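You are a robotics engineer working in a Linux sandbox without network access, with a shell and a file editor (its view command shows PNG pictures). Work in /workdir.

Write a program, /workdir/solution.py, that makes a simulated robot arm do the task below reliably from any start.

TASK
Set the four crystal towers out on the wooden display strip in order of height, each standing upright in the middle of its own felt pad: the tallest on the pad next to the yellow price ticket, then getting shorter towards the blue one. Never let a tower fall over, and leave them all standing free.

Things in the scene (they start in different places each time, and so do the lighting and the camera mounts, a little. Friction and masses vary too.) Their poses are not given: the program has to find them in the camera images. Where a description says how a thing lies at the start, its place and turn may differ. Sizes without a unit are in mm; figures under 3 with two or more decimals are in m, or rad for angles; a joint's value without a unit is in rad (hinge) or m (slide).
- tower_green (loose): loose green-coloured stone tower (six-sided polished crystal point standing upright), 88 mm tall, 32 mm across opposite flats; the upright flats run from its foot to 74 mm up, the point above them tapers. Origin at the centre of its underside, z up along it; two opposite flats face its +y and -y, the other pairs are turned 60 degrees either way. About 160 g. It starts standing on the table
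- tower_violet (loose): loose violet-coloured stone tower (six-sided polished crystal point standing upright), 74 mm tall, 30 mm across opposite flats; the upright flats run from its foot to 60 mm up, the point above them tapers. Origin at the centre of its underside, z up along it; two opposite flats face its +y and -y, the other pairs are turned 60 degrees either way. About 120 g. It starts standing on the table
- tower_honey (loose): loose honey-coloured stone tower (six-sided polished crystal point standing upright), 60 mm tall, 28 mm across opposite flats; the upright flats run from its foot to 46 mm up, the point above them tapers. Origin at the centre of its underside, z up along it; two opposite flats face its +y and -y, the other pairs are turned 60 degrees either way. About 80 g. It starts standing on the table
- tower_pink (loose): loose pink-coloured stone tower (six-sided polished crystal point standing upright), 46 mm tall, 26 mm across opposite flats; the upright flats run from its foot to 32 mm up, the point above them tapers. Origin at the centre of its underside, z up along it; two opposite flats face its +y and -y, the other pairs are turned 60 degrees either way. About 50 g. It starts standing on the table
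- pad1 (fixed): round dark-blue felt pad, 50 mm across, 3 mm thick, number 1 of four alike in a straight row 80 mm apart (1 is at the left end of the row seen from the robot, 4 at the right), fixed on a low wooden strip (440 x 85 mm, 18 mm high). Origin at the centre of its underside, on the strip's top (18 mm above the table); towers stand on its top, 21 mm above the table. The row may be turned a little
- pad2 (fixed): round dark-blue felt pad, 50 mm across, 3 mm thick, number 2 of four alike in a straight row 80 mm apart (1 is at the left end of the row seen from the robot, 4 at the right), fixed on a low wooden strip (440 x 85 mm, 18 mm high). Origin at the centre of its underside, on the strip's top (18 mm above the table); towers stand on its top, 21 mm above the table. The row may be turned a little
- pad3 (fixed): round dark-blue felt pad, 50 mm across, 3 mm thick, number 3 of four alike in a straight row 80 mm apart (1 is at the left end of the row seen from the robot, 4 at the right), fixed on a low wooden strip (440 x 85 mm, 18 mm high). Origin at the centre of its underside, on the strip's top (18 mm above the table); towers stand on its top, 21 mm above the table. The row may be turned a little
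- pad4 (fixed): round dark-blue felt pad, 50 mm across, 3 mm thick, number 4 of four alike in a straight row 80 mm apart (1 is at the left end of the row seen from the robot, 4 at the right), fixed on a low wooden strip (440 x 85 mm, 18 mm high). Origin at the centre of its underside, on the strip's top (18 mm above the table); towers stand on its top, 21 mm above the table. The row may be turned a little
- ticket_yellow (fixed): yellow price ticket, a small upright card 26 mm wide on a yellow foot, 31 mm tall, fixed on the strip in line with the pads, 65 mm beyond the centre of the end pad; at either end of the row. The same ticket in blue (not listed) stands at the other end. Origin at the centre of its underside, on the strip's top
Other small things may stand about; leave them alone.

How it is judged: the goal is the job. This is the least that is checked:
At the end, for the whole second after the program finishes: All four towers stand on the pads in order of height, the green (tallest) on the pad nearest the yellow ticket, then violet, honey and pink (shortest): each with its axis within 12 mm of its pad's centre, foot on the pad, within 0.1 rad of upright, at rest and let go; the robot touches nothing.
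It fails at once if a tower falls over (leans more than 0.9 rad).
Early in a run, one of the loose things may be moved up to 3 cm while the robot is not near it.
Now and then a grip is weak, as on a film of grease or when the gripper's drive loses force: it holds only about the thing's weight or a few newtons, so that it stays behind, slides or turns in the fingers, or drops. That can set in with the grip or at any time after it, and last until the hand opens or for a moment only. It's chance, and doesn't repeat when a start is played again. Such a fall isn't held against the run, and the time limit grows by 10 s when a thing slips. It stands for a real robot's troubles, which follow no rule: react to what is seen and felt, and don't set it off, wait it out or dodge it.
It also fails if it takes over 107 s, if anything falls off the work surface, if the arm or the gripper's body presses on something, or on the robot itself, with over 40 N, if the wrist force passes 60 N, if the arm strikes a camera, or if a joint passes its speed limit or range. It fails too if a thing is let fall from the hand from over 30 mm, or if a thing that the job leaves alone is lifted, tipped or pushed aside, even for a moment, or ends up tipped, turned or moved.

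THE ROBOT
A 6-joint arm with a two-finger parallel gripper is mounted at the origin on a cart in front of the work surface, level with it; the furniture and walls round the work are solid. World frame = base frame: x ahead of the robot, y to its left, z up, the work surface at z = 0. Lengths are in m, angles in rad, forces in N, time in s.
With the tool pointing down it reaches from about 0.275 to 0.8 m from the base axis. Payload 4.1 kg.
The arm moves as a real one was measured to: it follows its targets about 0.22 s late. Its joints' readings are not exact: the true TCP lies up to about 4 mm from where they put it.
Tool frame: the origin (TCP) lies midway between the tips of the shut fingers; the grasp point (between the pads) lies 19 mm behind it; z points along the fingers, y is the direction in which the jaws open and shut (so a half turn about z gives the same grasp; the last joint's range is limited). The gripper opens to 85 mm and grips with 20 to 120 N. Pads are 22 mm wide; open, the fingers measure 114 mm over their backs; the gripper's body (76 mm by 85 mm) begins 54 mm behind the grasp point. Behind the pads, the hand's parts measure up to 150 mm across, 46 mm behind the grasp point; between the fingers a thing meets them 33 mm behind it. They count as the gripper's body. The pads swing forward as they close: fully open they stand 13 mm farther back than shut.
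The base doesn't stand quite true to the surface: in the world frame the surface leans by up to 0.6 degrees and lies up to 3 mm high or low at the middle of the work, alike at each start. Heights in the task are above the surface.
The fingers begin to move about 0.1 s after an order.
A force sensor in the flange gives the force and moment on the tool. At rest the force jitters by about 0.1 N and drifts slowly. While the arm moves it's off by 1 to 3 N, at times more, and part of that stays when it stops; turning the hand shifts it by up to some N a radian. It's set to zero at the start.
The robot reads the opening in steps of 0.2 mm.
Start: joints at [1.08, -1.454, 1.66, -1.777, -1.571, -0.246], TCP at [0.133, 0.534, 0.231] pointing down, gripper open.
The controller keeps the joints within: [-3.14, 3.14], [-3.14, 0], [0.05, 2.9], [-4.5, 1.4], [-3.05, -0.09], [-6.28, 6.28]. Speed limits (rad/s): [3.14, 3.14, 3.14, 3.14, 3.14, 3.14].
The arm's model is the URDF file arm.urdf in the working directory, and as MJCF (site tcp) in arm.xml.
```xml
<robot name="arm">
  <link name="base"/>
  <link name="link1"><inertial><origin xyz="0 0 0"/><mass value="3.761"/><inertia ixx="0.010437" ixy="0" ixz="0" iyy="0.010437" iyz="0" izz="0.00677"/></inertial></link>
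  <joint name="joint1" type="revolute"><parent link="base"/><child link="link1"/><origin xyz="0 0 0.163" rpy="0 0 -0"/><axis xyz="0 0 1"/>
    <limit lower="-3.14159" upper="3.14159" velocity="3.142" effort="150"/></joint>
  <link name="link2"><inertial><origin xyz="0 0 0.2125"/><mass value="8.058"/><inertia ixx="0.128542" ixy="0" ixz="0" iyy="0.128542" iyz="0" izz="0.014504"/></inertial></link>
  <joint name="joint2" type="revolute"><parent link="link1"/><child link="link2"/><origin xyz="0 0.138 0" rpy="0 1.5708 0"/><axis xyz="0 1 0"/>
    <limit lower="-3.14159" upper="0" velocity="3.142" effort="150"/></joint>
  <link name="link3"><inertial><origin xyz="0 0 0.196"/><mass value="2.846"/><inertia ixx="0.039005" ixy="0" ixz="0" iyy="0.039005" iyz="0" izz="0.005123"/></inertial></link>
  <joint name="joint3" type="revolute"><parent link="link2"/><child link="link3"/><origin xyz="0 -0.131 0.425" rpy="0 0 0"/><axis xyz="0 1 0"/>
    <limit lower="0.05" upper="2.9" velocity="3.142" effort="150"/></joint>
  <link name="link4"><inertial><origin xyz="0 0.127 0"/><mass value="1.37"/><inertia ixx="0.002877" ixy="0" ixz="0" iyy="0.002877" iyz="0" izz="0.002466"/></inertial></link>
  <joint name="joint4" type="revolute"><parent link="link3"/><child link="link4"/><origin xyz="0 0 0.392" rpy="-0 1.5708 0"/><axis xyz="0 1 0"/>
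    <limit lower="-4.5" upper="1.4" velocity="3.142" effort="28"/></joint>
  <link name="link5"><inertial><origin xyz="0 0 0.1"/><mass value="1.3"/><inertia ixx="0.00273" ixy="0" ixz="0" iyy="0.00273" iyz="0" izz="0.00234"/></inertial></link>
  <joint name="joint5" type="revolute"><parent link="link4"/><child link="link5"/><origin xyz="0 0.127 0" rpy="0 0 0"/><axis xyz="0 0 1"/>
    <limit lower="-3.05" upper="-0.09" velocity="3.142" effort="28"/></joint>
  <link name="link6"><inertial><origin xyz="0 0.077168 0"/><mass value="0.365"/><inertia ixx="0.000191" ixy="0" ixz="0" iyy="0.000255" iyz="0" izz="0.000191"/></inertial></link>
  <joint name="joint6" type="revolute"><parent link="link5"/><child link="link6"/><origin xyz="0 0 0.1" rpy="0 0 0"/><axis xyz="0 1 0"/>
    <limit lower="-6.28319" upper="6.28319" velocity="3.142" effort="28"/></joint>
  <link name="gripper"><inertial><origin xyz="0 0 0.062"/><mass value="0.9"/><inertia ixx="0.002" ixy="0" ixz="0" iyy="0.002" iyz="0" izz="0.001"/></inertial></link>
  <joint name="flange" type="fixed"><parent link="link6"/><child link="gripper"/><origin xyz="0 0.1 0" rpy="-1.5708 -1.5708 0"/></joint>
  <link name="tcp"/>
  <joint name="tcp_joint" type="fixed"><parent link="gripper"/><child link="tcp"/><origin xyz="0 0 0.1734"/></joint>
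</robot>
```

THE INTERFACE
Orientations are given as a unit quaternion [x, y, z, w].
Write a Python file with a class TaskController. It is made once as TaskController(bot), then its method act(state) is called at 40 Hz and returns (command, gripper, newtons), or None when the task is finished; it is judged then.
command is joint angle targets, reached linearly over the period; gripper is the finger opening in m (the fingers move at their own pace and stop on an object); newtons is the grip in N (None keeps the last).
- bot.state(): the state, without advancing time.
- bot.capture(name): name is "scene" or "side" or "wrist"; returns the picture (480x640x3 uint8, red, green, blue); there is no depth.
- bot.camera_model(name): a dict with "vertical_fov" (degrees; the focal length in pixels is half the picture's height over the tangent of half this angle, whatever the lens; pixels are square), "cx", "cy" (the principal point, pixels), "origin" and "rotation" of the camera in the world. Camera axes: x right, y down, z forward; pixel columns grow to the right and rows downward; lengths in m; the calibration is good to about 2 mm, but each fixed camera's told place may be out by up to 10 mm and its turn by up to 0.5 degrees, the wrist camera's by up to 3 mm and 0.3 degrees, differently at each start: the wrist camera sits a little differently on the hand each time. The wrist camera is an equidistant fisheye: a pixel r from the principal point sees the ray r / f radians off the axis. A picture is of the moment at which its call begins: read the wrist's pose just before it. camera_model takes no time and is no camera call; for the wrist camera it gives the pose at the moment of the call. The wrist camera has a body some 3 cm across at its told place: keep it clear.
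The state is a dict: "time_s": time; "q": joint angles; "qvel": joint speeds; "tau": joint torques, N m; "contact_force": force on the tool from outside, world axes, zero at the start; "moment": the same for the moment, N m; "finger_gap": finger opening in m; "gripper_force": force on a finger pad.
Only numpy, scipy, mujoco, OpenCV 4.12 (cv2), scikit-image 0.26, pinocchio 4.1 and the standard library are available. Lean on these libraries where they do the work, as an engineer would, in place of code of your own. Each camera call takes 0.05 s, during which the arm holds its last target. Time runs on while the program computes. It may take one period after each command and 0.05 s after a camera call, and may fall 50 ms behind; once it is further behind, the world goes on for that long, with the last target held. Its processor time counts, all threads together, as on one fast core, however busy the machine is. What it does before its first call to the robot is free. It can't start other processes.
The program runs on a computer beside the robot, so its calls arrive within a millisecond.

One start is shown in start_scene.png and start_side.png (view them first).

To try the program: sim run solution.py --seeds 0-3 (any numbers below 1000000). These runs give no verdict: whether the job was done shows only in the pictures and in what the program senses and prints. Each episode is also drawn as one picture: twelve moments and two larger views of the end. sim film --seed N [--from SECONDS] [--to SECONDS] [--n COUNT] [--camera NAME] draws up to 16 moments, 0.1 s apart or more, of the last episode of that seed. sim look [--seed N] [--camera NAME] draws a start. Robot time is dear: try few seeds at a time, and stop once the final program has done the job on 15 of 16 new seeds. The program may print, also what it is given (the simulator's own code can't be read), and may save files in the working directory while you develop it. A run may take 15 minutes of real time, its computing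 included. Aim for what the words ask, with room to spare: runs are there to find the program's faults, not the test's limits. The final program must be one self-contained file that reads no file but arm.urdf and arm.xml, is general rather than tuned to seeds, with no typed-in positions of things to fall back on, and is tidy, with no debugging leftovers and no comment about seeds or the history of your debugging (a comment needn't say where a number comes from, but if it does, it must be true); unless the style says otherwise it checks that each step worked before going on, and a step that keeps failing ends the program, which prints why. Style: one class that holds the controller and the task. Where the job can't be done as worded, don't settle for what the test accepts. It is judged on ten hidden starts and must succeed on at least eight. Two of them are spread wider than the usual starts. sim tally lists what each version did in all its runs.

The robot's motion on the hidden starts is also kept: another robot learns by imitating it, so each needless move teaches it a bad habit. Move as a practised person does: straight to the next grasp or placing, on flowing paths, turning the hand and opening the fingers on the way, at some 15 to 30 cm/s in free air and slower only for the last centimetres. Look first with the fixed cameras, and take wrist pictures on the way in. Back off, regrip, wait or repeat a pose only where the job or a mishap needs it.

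```bash
cd /workdir; ls -la; cat arm.xml; sim --help; nproc
```

View /workdir/start_scene.png

View /workdir/start_side.png

```text
total 860
drwxr-xr-x  3 agent agent   4096 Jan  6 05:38 .
drwxr-xr-x 23 root  root    4096 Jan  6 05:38 ..
-rw-r--r--  1 agent agent   2853 Jan  1  1970 arm.urdf
-rw-r--r--  1 agent agent   1908 Jan  1  1970 arm.xml
drwxr-xr-x  2 agent agent   4096 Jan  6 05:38 pics
-rw-r--r--  1 agent agent 423002 Jan  1  1970 start_scene.png
-rw-r--r--  1 agent agent 431678 Jan  1  1970 start_side.png
<mujoco model="arm">
  <compiler angle="radian" eulerseq="XYZ"/>
  <worldbody>
    <body name="link1" pos="0 0 0.163" euler="0 0 -0">
      <joint name="joint1" axis="0 0 1" range="-3.14159 3.14159" armature="2.92"/>
      <inertial pos="0 0 0" mass="3.761" fullinertia="0.010437 0.010437 0.00677 0 0 0"/>
      <body name="link2" pos="0 0.138 0" euler="0 1.5708 0">
        <joint name="joint2" axis="0 1 0" range="-3.14159 0" armature="2.92"/>
        <inertial pos="0 0 0.2125" mass="8.058" fullinertia="0.128542 0.128542 0.014504 0 0 0"/>
        <body name="link3" pos="0 -0.131 0.425" euler="0 0 0">
          <joint name="joint3" axis="0 1 0" range="0.05 2.9" armature="2.59"/>
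          <inertial pos="0 0 0.196" mass="2.846" fullinertia="0.039005 0.039005 0.005123 0 0 0"/>
          <body name="link4" pos="0 0 0.392" euler="-0 1.5708 0">
            <joint name="joint4" axis="0 1 0" range="-4.5 1.4" armature="0.302"/>
            <inertial pos="0 0.127 0" mass="1.37" fullinertia="0.002877 0.002877 0.002466 0 0 0"/>
            <body name="link5" pos="0 0.127 0" euler="0 0 0">
              <joint name="joint5" axis="0 0 1" range="-3.05 -0.09" armature="0.297"/>
              <inertial pos="0 0 0.1" mass="1.3" fullinertia="0.00273 0.00273 0.00234 0 0 0"/>
              <body name="link6" pos="0 0 0.1" euler="0 0 0">
                <joint name="joint6" axis="0 1 0" range="-6.28319 6.28319" armature="0.292"/>
                <inertial pos="0 0.077168 0" mass="0.365" fullinertia="0.000191 0.000255 0.000191 0 0 0"/>
                <body name="gripper" pos="0 0.1 0" euler="-1.5708 -1.5708 0">
                  <inertial pos="0 0 0.062" mass="0.9" diaginertia="0.002 0.002 0.001"/>
                  <site name="tcp" pos="0 0 0.1734"/>
                </body>
              </body>
            </body>
          </body>
        </body>
      </body>
    </body>
  </worldbody>
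</mujoco>usage: sim [-h] {run,look,film,tally} ...

positional arguments:
  {run,look,film,tally}

options:
  -h, --help            show this help message and exit
4
```

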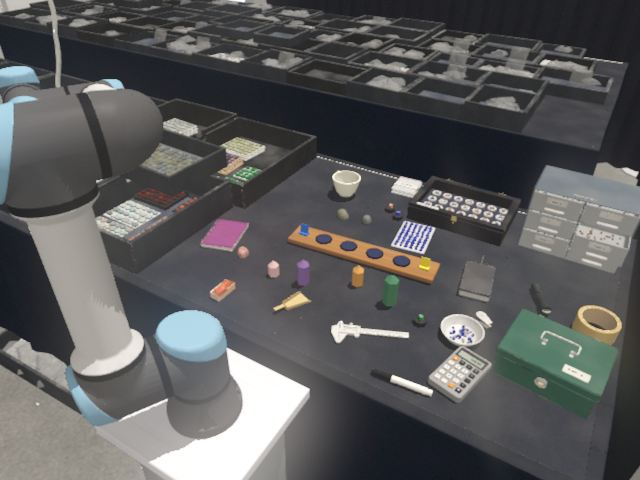

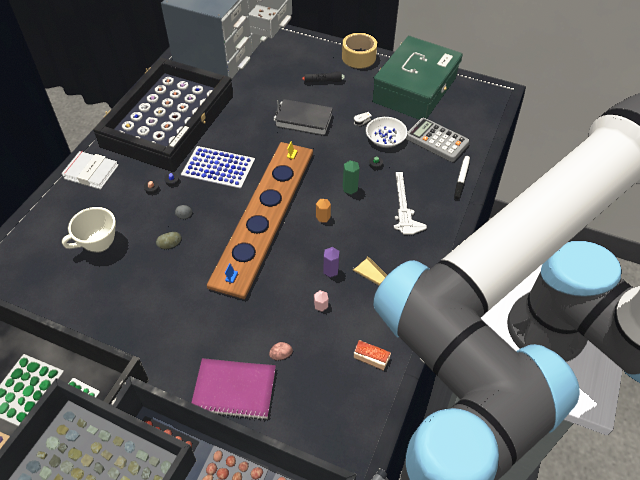

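```bash
cd /workdir; for c in run look film tally; do sim $c --help; done; ls pics; for s in 1 2 3 4 5 6; do sim look --seed $s; done; ls pics; python3 -c "import cv2, mujoco; print(mujoco.__version__)"
```

```text
usage: sim run [-h] [--seeds SEEDS] [--film] program

positional arguments:
  program

options:
  -h, --help     show this help message and exit
  --seeds SEEDS
  --film
usage: sim look [-h] [--seed SEED] [--camera CAMERA]

options:
  -h, --help       show this help message and exit
  --seed SEED
  --camera CAMERA
usage: sim film [-h] [--seed SEED] [--from START] [--to STOP] [--n N]
                [--camera CAMERA]

options:
  -h, --help       show this help message and exit
  --seed SEED
  --from START
  --to STOP
  --n N
  --camera CAMERA
usage: sim tally [-h] [program]

positional arguments:
  program

options:
  -h, --help  show this help message and exit
picture: /workdir/pics/look_1.png
picture: /workdir/pics/look_2.png
picture: /workdir/pics/look_3.png
picture: /workdir/pics/look_4.png
picture: /workdir/pics/look_5.png
picture: /workdir/pics/look_6.png
look_1.png
look_2.png
look_3.png
look_4.png
look_5.png
look_6.png
3.10.0
```

```bash
cd /workdir; python3 -c "
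import cv2,numpy as np
ims=[cv2.imread(f'pics/look_{i}.png') for i in range(1,7)]
print(ims[0].shape)
cv2.imwrite('pics/m.png',np.vstack([np.hstack(ims[i:i+2]) for i in (0,2,4)]))
"; sim look --seed 1 --camera wrist
```

View /workdir/pics/m.png

```text
(480, 640, 3)
picture: /workdir/pics/look_7.png
```

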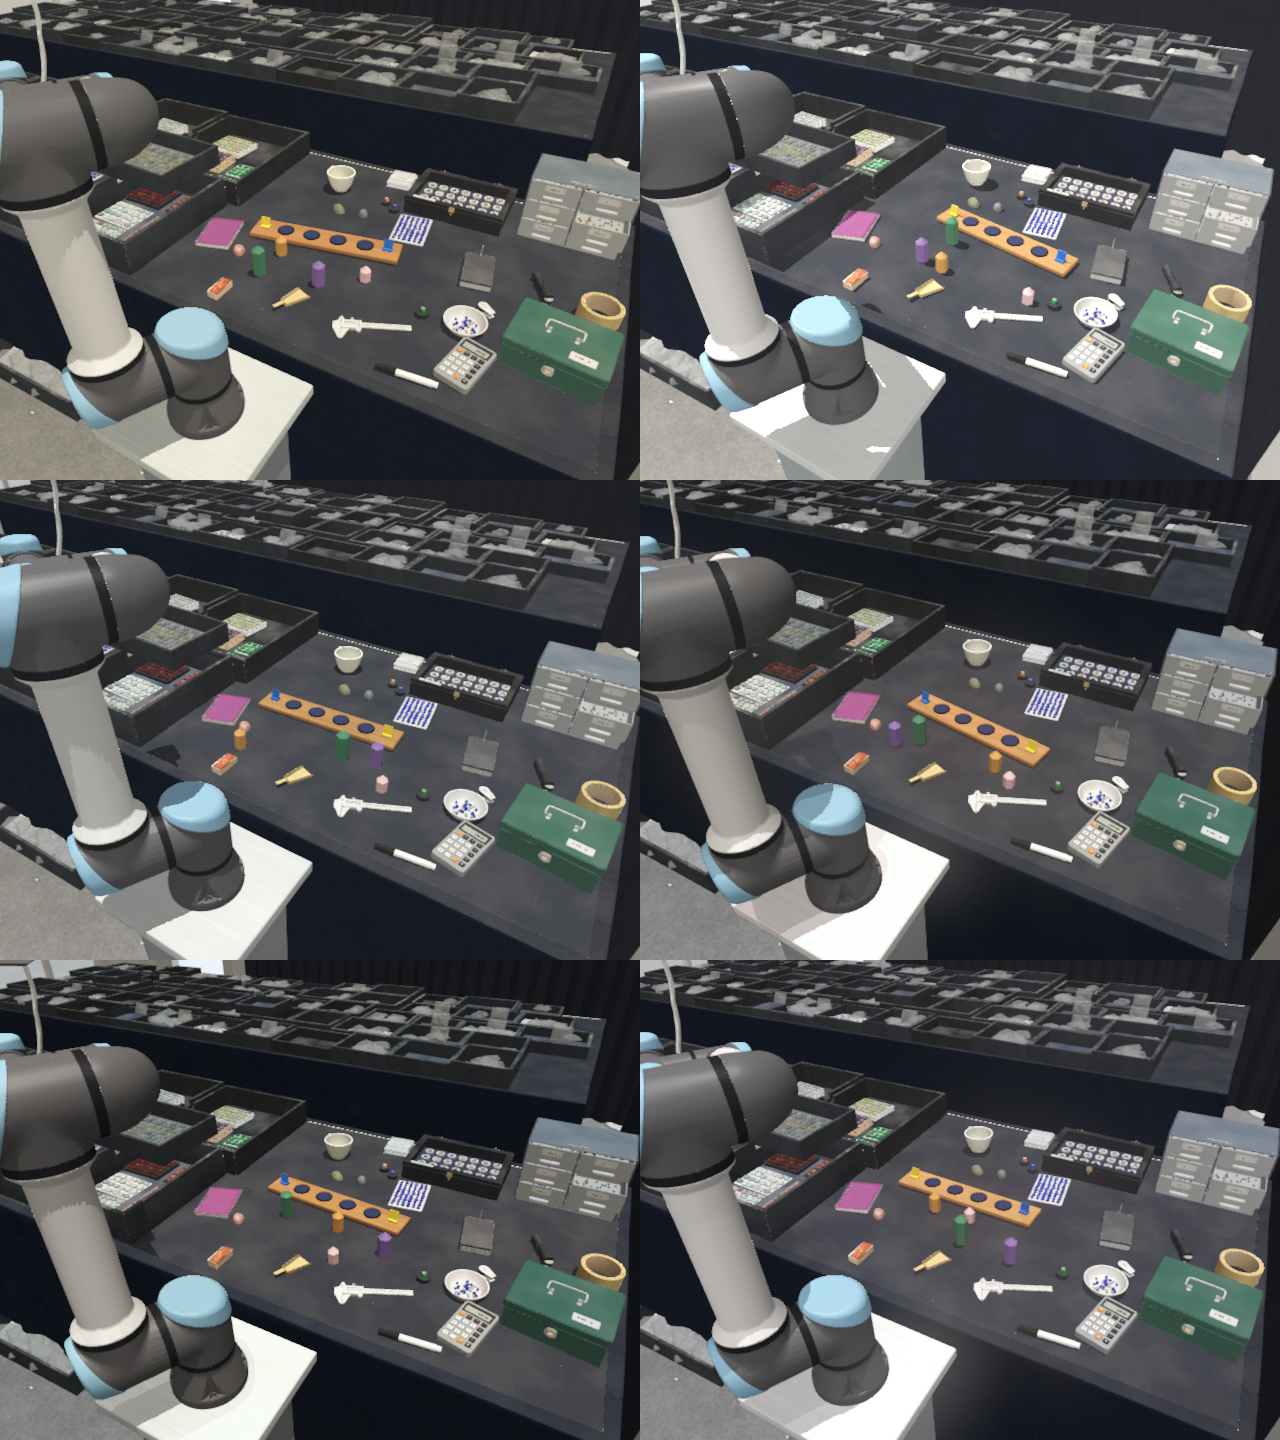

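```bash
cd /workdir; mkdir -p dev data; cat > dev/probe0.py <<'E'
import numpy as np, pickle, os, glob
class TaskController:
    def __init__(s,bot):
        s.bot=bot
    def act(s,st):
        d={'st':st}
        for c in ('scene','side','wrist'):
            m=s.bot.camera_model(c); d[c]=(m,s.bot.capture(c))
            print(c,m)
        print(st)
        n=len(glob.glob('/workdir/data/p0_*'))
        pickle.dump(d,open(f'/workdir/data/p0_{n}_{os.getpid()}.pkl','wb'))
        return None
E
sim run dev/probe0.py --seeds 0; ls data pics
```

View /workdir/pics/look_7.png

```text
seed 0: ran (1.45 s)
  peaks (forces smoothed over 0.04 s; joint_speed as a share of its limit): {'wrist_N': 0.02, 'joint_speed': 0.0}
  printed:
    scene {'vertical_fov': 51.179303457230546, 'cx': 317.97885407055986, 'cy': 251.85607428998628, 'origin': array([-0.4520464 , -0.52022536,  0.83771247]), 'rotation': array([ 0.76293337, -0.46417825,  0.22071394, -0.39211807])}
    side {'vertical_fov': 40.9671299238512, 'cx': 312.42011160761405, 'cy': 244.72265954812912, 'origin': array([0.15750698, 0.76792196, 1.07791936]), 'rotation': array([-0.18716351,  0.92500642, -0.32357286,  0.06807018])}
    wrist {'vertical_fov': 65.70646984690485, 'cx': 321.0990793487494, 'cy': 241.03812677247325, 'origin': array([0.14701033, 0.6047627 , 0.3736221 ]), 'rotation': array([ 0.98237238, -0.12087397, -0.01735291,  0.14153748])}
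    {'time_s': 0.0, 'q': array([ 1.079892, -1.4535  ,  1.660008, -1.777296, -1.5708  , -0.246108]), 'qvel': array([ 1.40153406e-03, -7.08051857e-04, -1.86663106e-03, -1.55687959e-03,
           -1.53282893e-03, -4.34386054e-05]), 'tau': array([-1.35593614e-02, -2.77137569e+01, -2.26763809e+01, -2.51376279e+00,
            1.12410003e-02,  1.37111438e-03]), 'contact_force': array([0., 0., 0.]), 'moment': array([-5.00106040e-05, -7.03665176e-04,  4.25654383e-04]), 'gripper_force': 0.0, 'finger_gap': 0.085413}
1 run
data:
p0_0_1024.pkl

pics:
look_1.png
look_2.png
look_3.png
look_4.png
look_5.png
look_6.png
look_7.png
m.png
```

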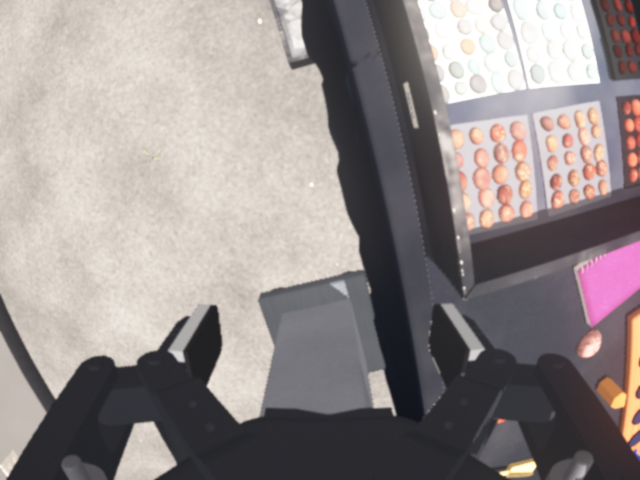

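```bash
cd /workdir; cat > dev/g.py <<'E'
import numpy as np, pickle, glob, mujoco, cv2
from scipy.spatial.transform import Rotation as Ro
np.set_printoptions(precision=4,suppress=True)
d=pickle.load(open(glob.glob('data/p0_0*')[0],'rb'))
m=mujoco.MjModel.from_xml_path('arm.xml'); D=mujoco.MjData(m)
D.qpos[:]=d['st']['q']; mujoco.mj_kinematics(m,D)
p=D.site_xpos[0];R=D.site_xmat[0].reshape(3,3);print(p,R)
c=d['wrist'][0]
print(R.T@(c['origin']-p), R.T@Ro.from_quat(c['rotation']).as_matrix())
# top-down rectification
out=[]
for n in ('scene','side'):
    c,im=d[n]; Rc=Ro.from_quat(c['rotation']).as_matrix(); f=240/np.tan(np.radians(c['vertical_fov'])/2)
    X,Y=np.meshgrid(np.linspace(1.0,0.2,800),np.linspace(.5,-.5,1000),indexing='ij')
    P=(np.stack([X,Y,0*X],-1)-c['origin'])@Rc
    u=(P[...,0]/P[...,2]*f+c['cx']).astype('f4');v=(P[...,1]/P[...,2]*f+c['cy']).astype('f4')
    o=cv2.remap(im,u,v,cv2.INTER_CUBIC)
    o[::100]=255;o[:,::100]=255
    out.append(o)
cv2.imwrite('pics/m.png',np.hstack(out)[...,::-1])
E
python3 dev/g.py
```

View /workdir/pics/m.png

```text
[0.1333 0.5336 0.2313] [[ 0.2424  0.9702 -0.    ]
 [ 0.9702 -0.2424 -0.    ]
 [-0.      0.     -1.    ]]
[ 0.0724 -0.0039 -0.1423] [[-0.     -0.9593 -0.2823]
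 [ 1.     -0.0001  0.0001]
 [-0.0001 -0.2823  0.9593]]
```

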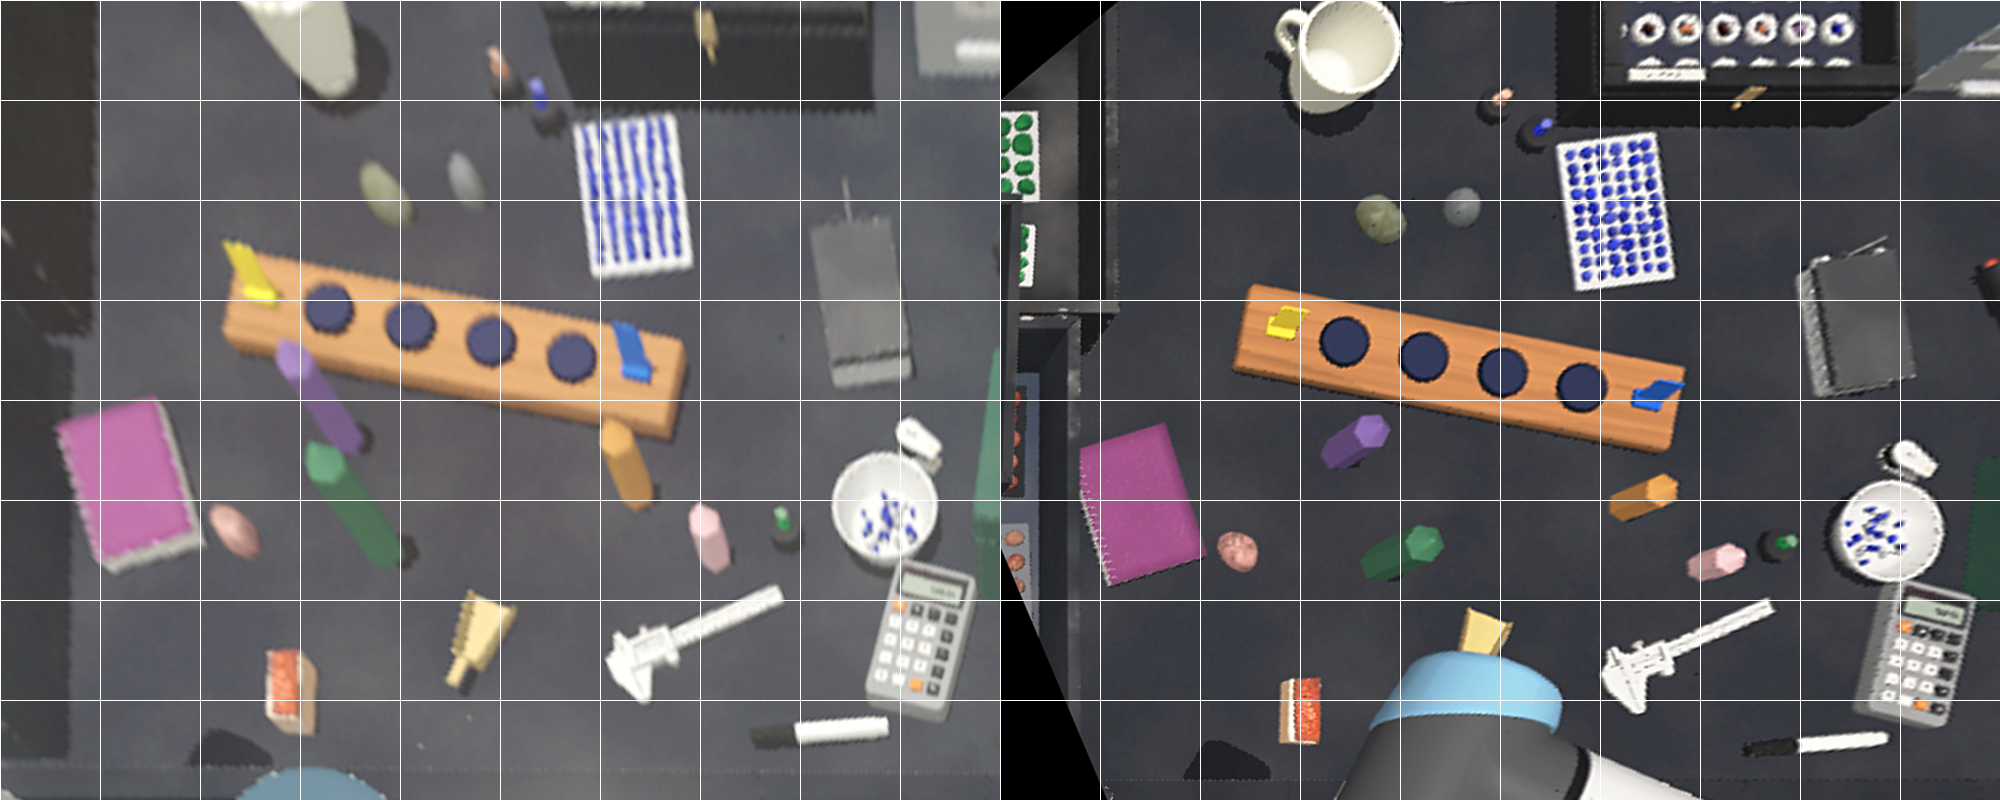

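```bash
cd /workdir; sed -i '/print/d' dev/probe0.py; sim run dev/probe0.py --seeds 1-15 | grep -c ran; ls data; cat > dev/g2.py <<'E'
import numpy as np, pickle, glob, mujoco, cv2
from scipy.spatial.transform import Rotation as Ro
np.set_printoptions(precision=4,suppress=True)
m=mujoco.MjModel.from_xml_path('arm.xml'); D=mujoco.MjData(m)
out=[]
for fn in sorted(glob.glob('data/p0_*')):
    d=pickle.load(open(fn,'rb'))
    D.qpos[:]=d['st']['q']; mujoco.mj_kinematics(m,D)
    p=D.site_xpos[0];R=D.site_xmat[0].reshape(3,3)
    c=d['wrist'][0]
    print(R.T@(c['origin']-p), Ro.from_matrix(R.T@Ro.from_quat(c['rotation']).as_matrix()).as_rotvec(),c['vertical_fov'],c['cx'],c['cy'],d['side'][0]['origin'])
    out.append(d['side'][1][100:360,130:470])
cv2.imwrite('pics/m.png',cv2.resize(np.vstack([np.hstack(out[i:i+4]) for i in (0,4,8,12)]),None,fx=1.4,fy=1.4,interpolation=cv2.INTER_CUBIC)[...,::-1])
E
python3 dev/g2.py
```

View /workdir/pics/m.png

```text
15
p0_0_1024.pkl
p0_10_1151.pkl
p0_11_1167.pkl
p0_12_1170.pkl
p0_13_1186.pkl
p0_14_1183.pkl
p0_15_1199.pkl
p0_1_1091.pkl
p0_2_1088.pkl
p0_3_1087.pkl
p0_4_1089.pkl
p0_5_1119.pkl
p0_6_1122.pkl
p0_7_1128.pkl
p0_8_1125.pkl
p0_9_1154.pkl
[ 0.0724 -0.0039 -0.1423] [-0.2247 -0.2245  1.5592] 65.70646984690485 321.0990793487494 241.03812677247325 [0.1575 0.7679 1.0779]
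[ 0.0724 -0.0039 -0.1423] [-0.2247 -0.2245  1.5592] 65.70646984690485 321.0990793487494 241.03812677247325 [0.1755 0.7495 1.0836]
[ 0.0724 -0.0039 -0.1423] [-0.2247 -0.2245  1.5592] 65.70646984690485 321.0990793487494 241.03812677247325 [0.1642 0.7649 1.0873]
[ 0.0724 -0.0039 -0.1423] [-0.2247 -0.2245  1.5592] 65.70646984690485 321.0990793487494 241.03812677247325 [0.179  0.7588 1.1009]
[ 0.0724 -0.0039 -0.1423] [-0.2247 -0.2245  1.5592] 65.70646984690485 321.0990793487494 241.03812677247325 [0.1898 0.7823 1.0826]
[ 0.0724 -0.0039 -0.1423] [-0.2247 -0.2245  1.5592] 65.70646984690485 321.0990793487494 241.03812677247325 [0.1846 0.7502 1.0861]
[ 0.0724 -0.0039 -0.1423] [-0.2247 -0.2245  1.5591] 65.70646984690485 321.0990793487494 241.03812677247325 [0.1898 0.7534 1.0966]
[ 0.0724 -0.0039 -0.1423] [-0.2247 -0.2245  1.5592] 65.70646984690485 321.0990793487494 241.03812677247325 [0.157  0.7693 1.0948]
[ 0.0724 -0.0039 -0.1423] [-0.2247 -0.2245  1.5592] 65.70646984690485 321.0990793487494 241.03812677247325 [0.1814 0.77   1.0974]
[ 0.0724 -0.0039 -0.1423] [-0.2247 -0.2245  1.5592] 65.70646984690485 321.0990793487494 241.03812677247325 [0.1752 0.7726 1.1016]
[ 0.0724 -0.0039 -0.1423] [-0.2247 -0.2245  1.5592] 65.70646984690485 321.0990793487494 241.03812677247325 [0.164  0.7725 1.1023]
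[ 0.0724 -0.0039 -0.1423] [-0.2247 -0.2245  1.5592] 65.70646984690485 321.0990793487494 241.03812677247325 [0.184  0.762  1.0897]
[ 0.0724 -0.0039 -0.1423] [-0.2247 -0.2245  1.5591] 65.70646984690485 321.0990793487494 241.03812677247325 [0.1587 0.7667 1.1053]
[ 0.0724 -0.0039 -0.1423] [-0.2247 -0.2245  1.5592] 65.70646984690485 321.0990793487494 241.03812677247325 [0.1849 0.7739 1.0977]
[ 0.0724 -0.0039 -0.1423] [-0.2247 -0.2245  1.5592] 65.70646984690485 321.0990793487494 241.03812677247325 [0.1583 0.7511 1.0747]
[ 0.0724 -0.0039 -0.1423] [-0.2247 -0.2245  1.5592] 65.70646984690485 321.0990793487494 241.03812677247325 [0.1718 0.7916 1.0803]
```

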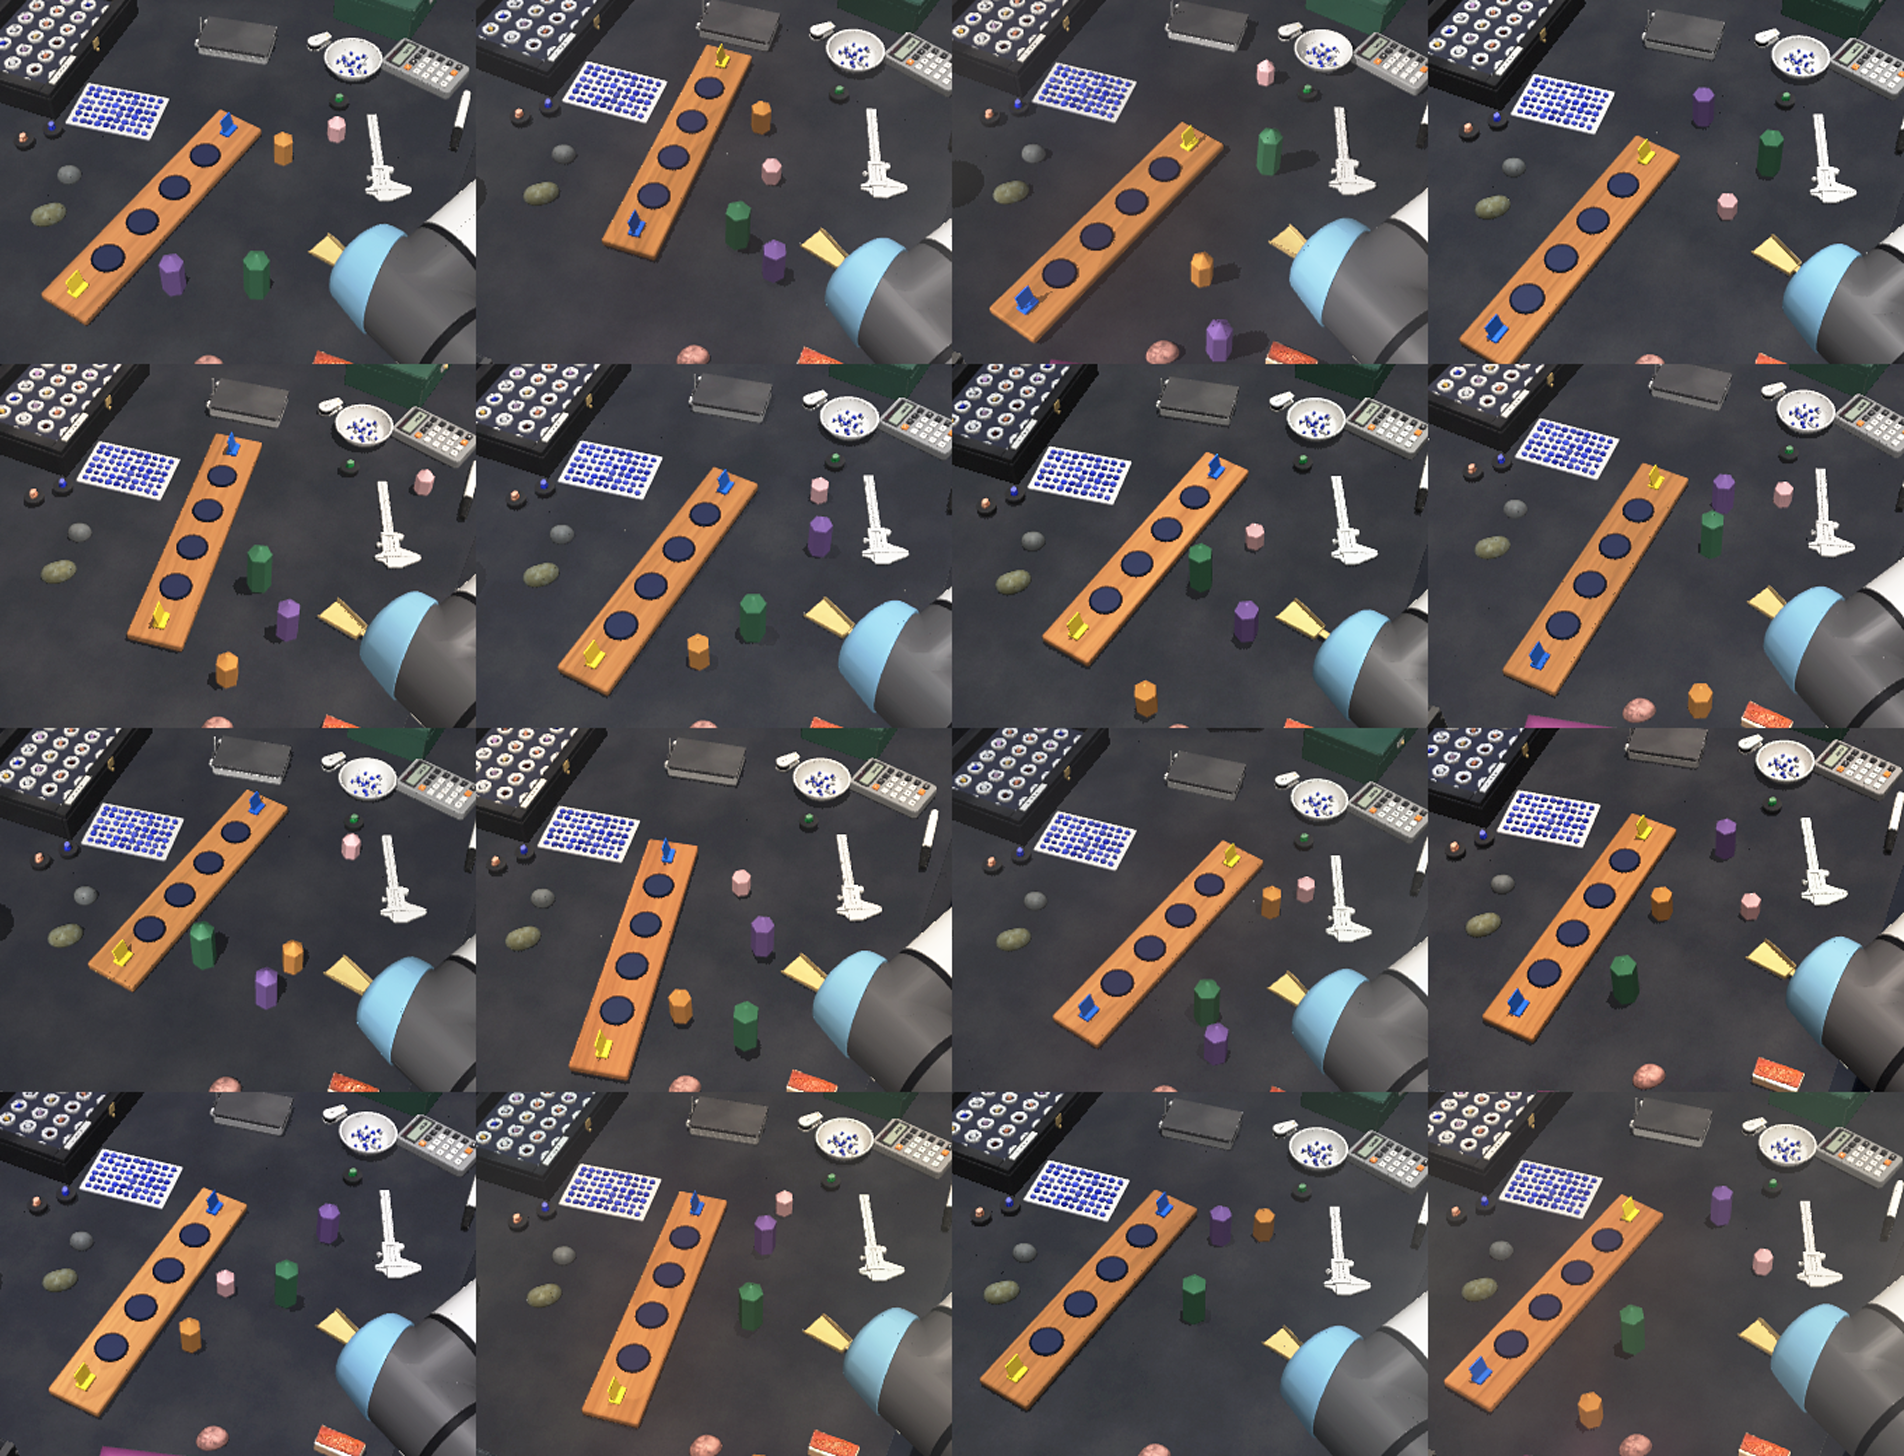

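```bash
cd /workdir; cat > dev/coarse.py <<'E'
import numpy as np, pickle, glob, cv2, time
from scipy.spatial.transform import Rotation as Ro
from types import SimpleNamespace as NS
cv2.setNumThreads(1)
T={'green':(.088,.032),'violet':(.074,.030),'honey':(.06,.028),'pink':(.046,.026)}
# hue deg, tol, smin, smax, vmin
C={'green':(138,28,.3,1,30),'violet':(272,20,.28,1,45),'honey':(30,10,.5,1,70),'pink':(354,18,.12,.45,100),'wood':(25,14,.35,1,80),'yellow':(56,12,.5,1,100),'blue':(216,14,.6,1,80)}
def view(m,im,fish=False):
    return NS(im=im,hsv=cv2.cvtColor(im,cv2.COLOR_RGB2HSV_FULL),o=m['origin'],R=Ro.from_quat(m['rotation']).as_matrix(),f=240/np.tan(np.radians(m['vertical_fov'])/2),c=np.array([m['cx'],m['cy']]),fish=fish)
def proj(v,P):
    Q=(P-v.o)@v.R
    if v.fish:
        r=np.hypot(Q[...,0],Q[...,1])+1e-9; k=np.arctan2(r,Q[...,2])/r
    else: k=1/Q[...,2]
    return Q[...,:2]*(v.f*k)[...,None]+v.c
def mask(v,n):
    h,t,s0,s1,v0=C[n]
    dh=np.abs((v.hsv[...,0]*(360/256)-h+180)%360-180)
    return ((dh<t)&(v.hsv[...,1]>s0*255)&(v.hsv[...,1]<=s1*255)&(v.hsv[...,2]>v0)).astype('f4')
def samp(a,uv):
    sh=uv.shape[:-1]; uv=uv.reshape(sh[0],-1,2).astype('f4')
    return cv2.remap(a,uv,None,cv2.INTER_LINEAR).reshape(sh+a.shape[2:])
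def blobs(v,n):
    m=mask(v,n).astype('u1'); k,l,st,ce=cv2.connectedComponentsWithStats(m)
    return l,st,ce
if __name__=='__main__':
  out=[]
  for fn in sorted(glob.glob('data/p0_*')):
    d=pickle.load(open(fn,'rb'))
    row=[]
    for c in('side','scene'):
        v=view(*d[c]); o=v.im//3
        for n,col in zip(C,[(0,255,0),(160,0,255),(255,140,0),(255,0,160)]):
            o[mask(v,n)>0]=col
        row.append(o[100:400,130:470])
    out.append(np.hstack(row))
  cv2.imwrite('pics/m.png',np.vstack([np.hstack(out[i:i+3]) for i in (0,3,6,9,12)])[...,::-1])
E
python3 dev/coarse.py
```

View /workdir/pics/m.png

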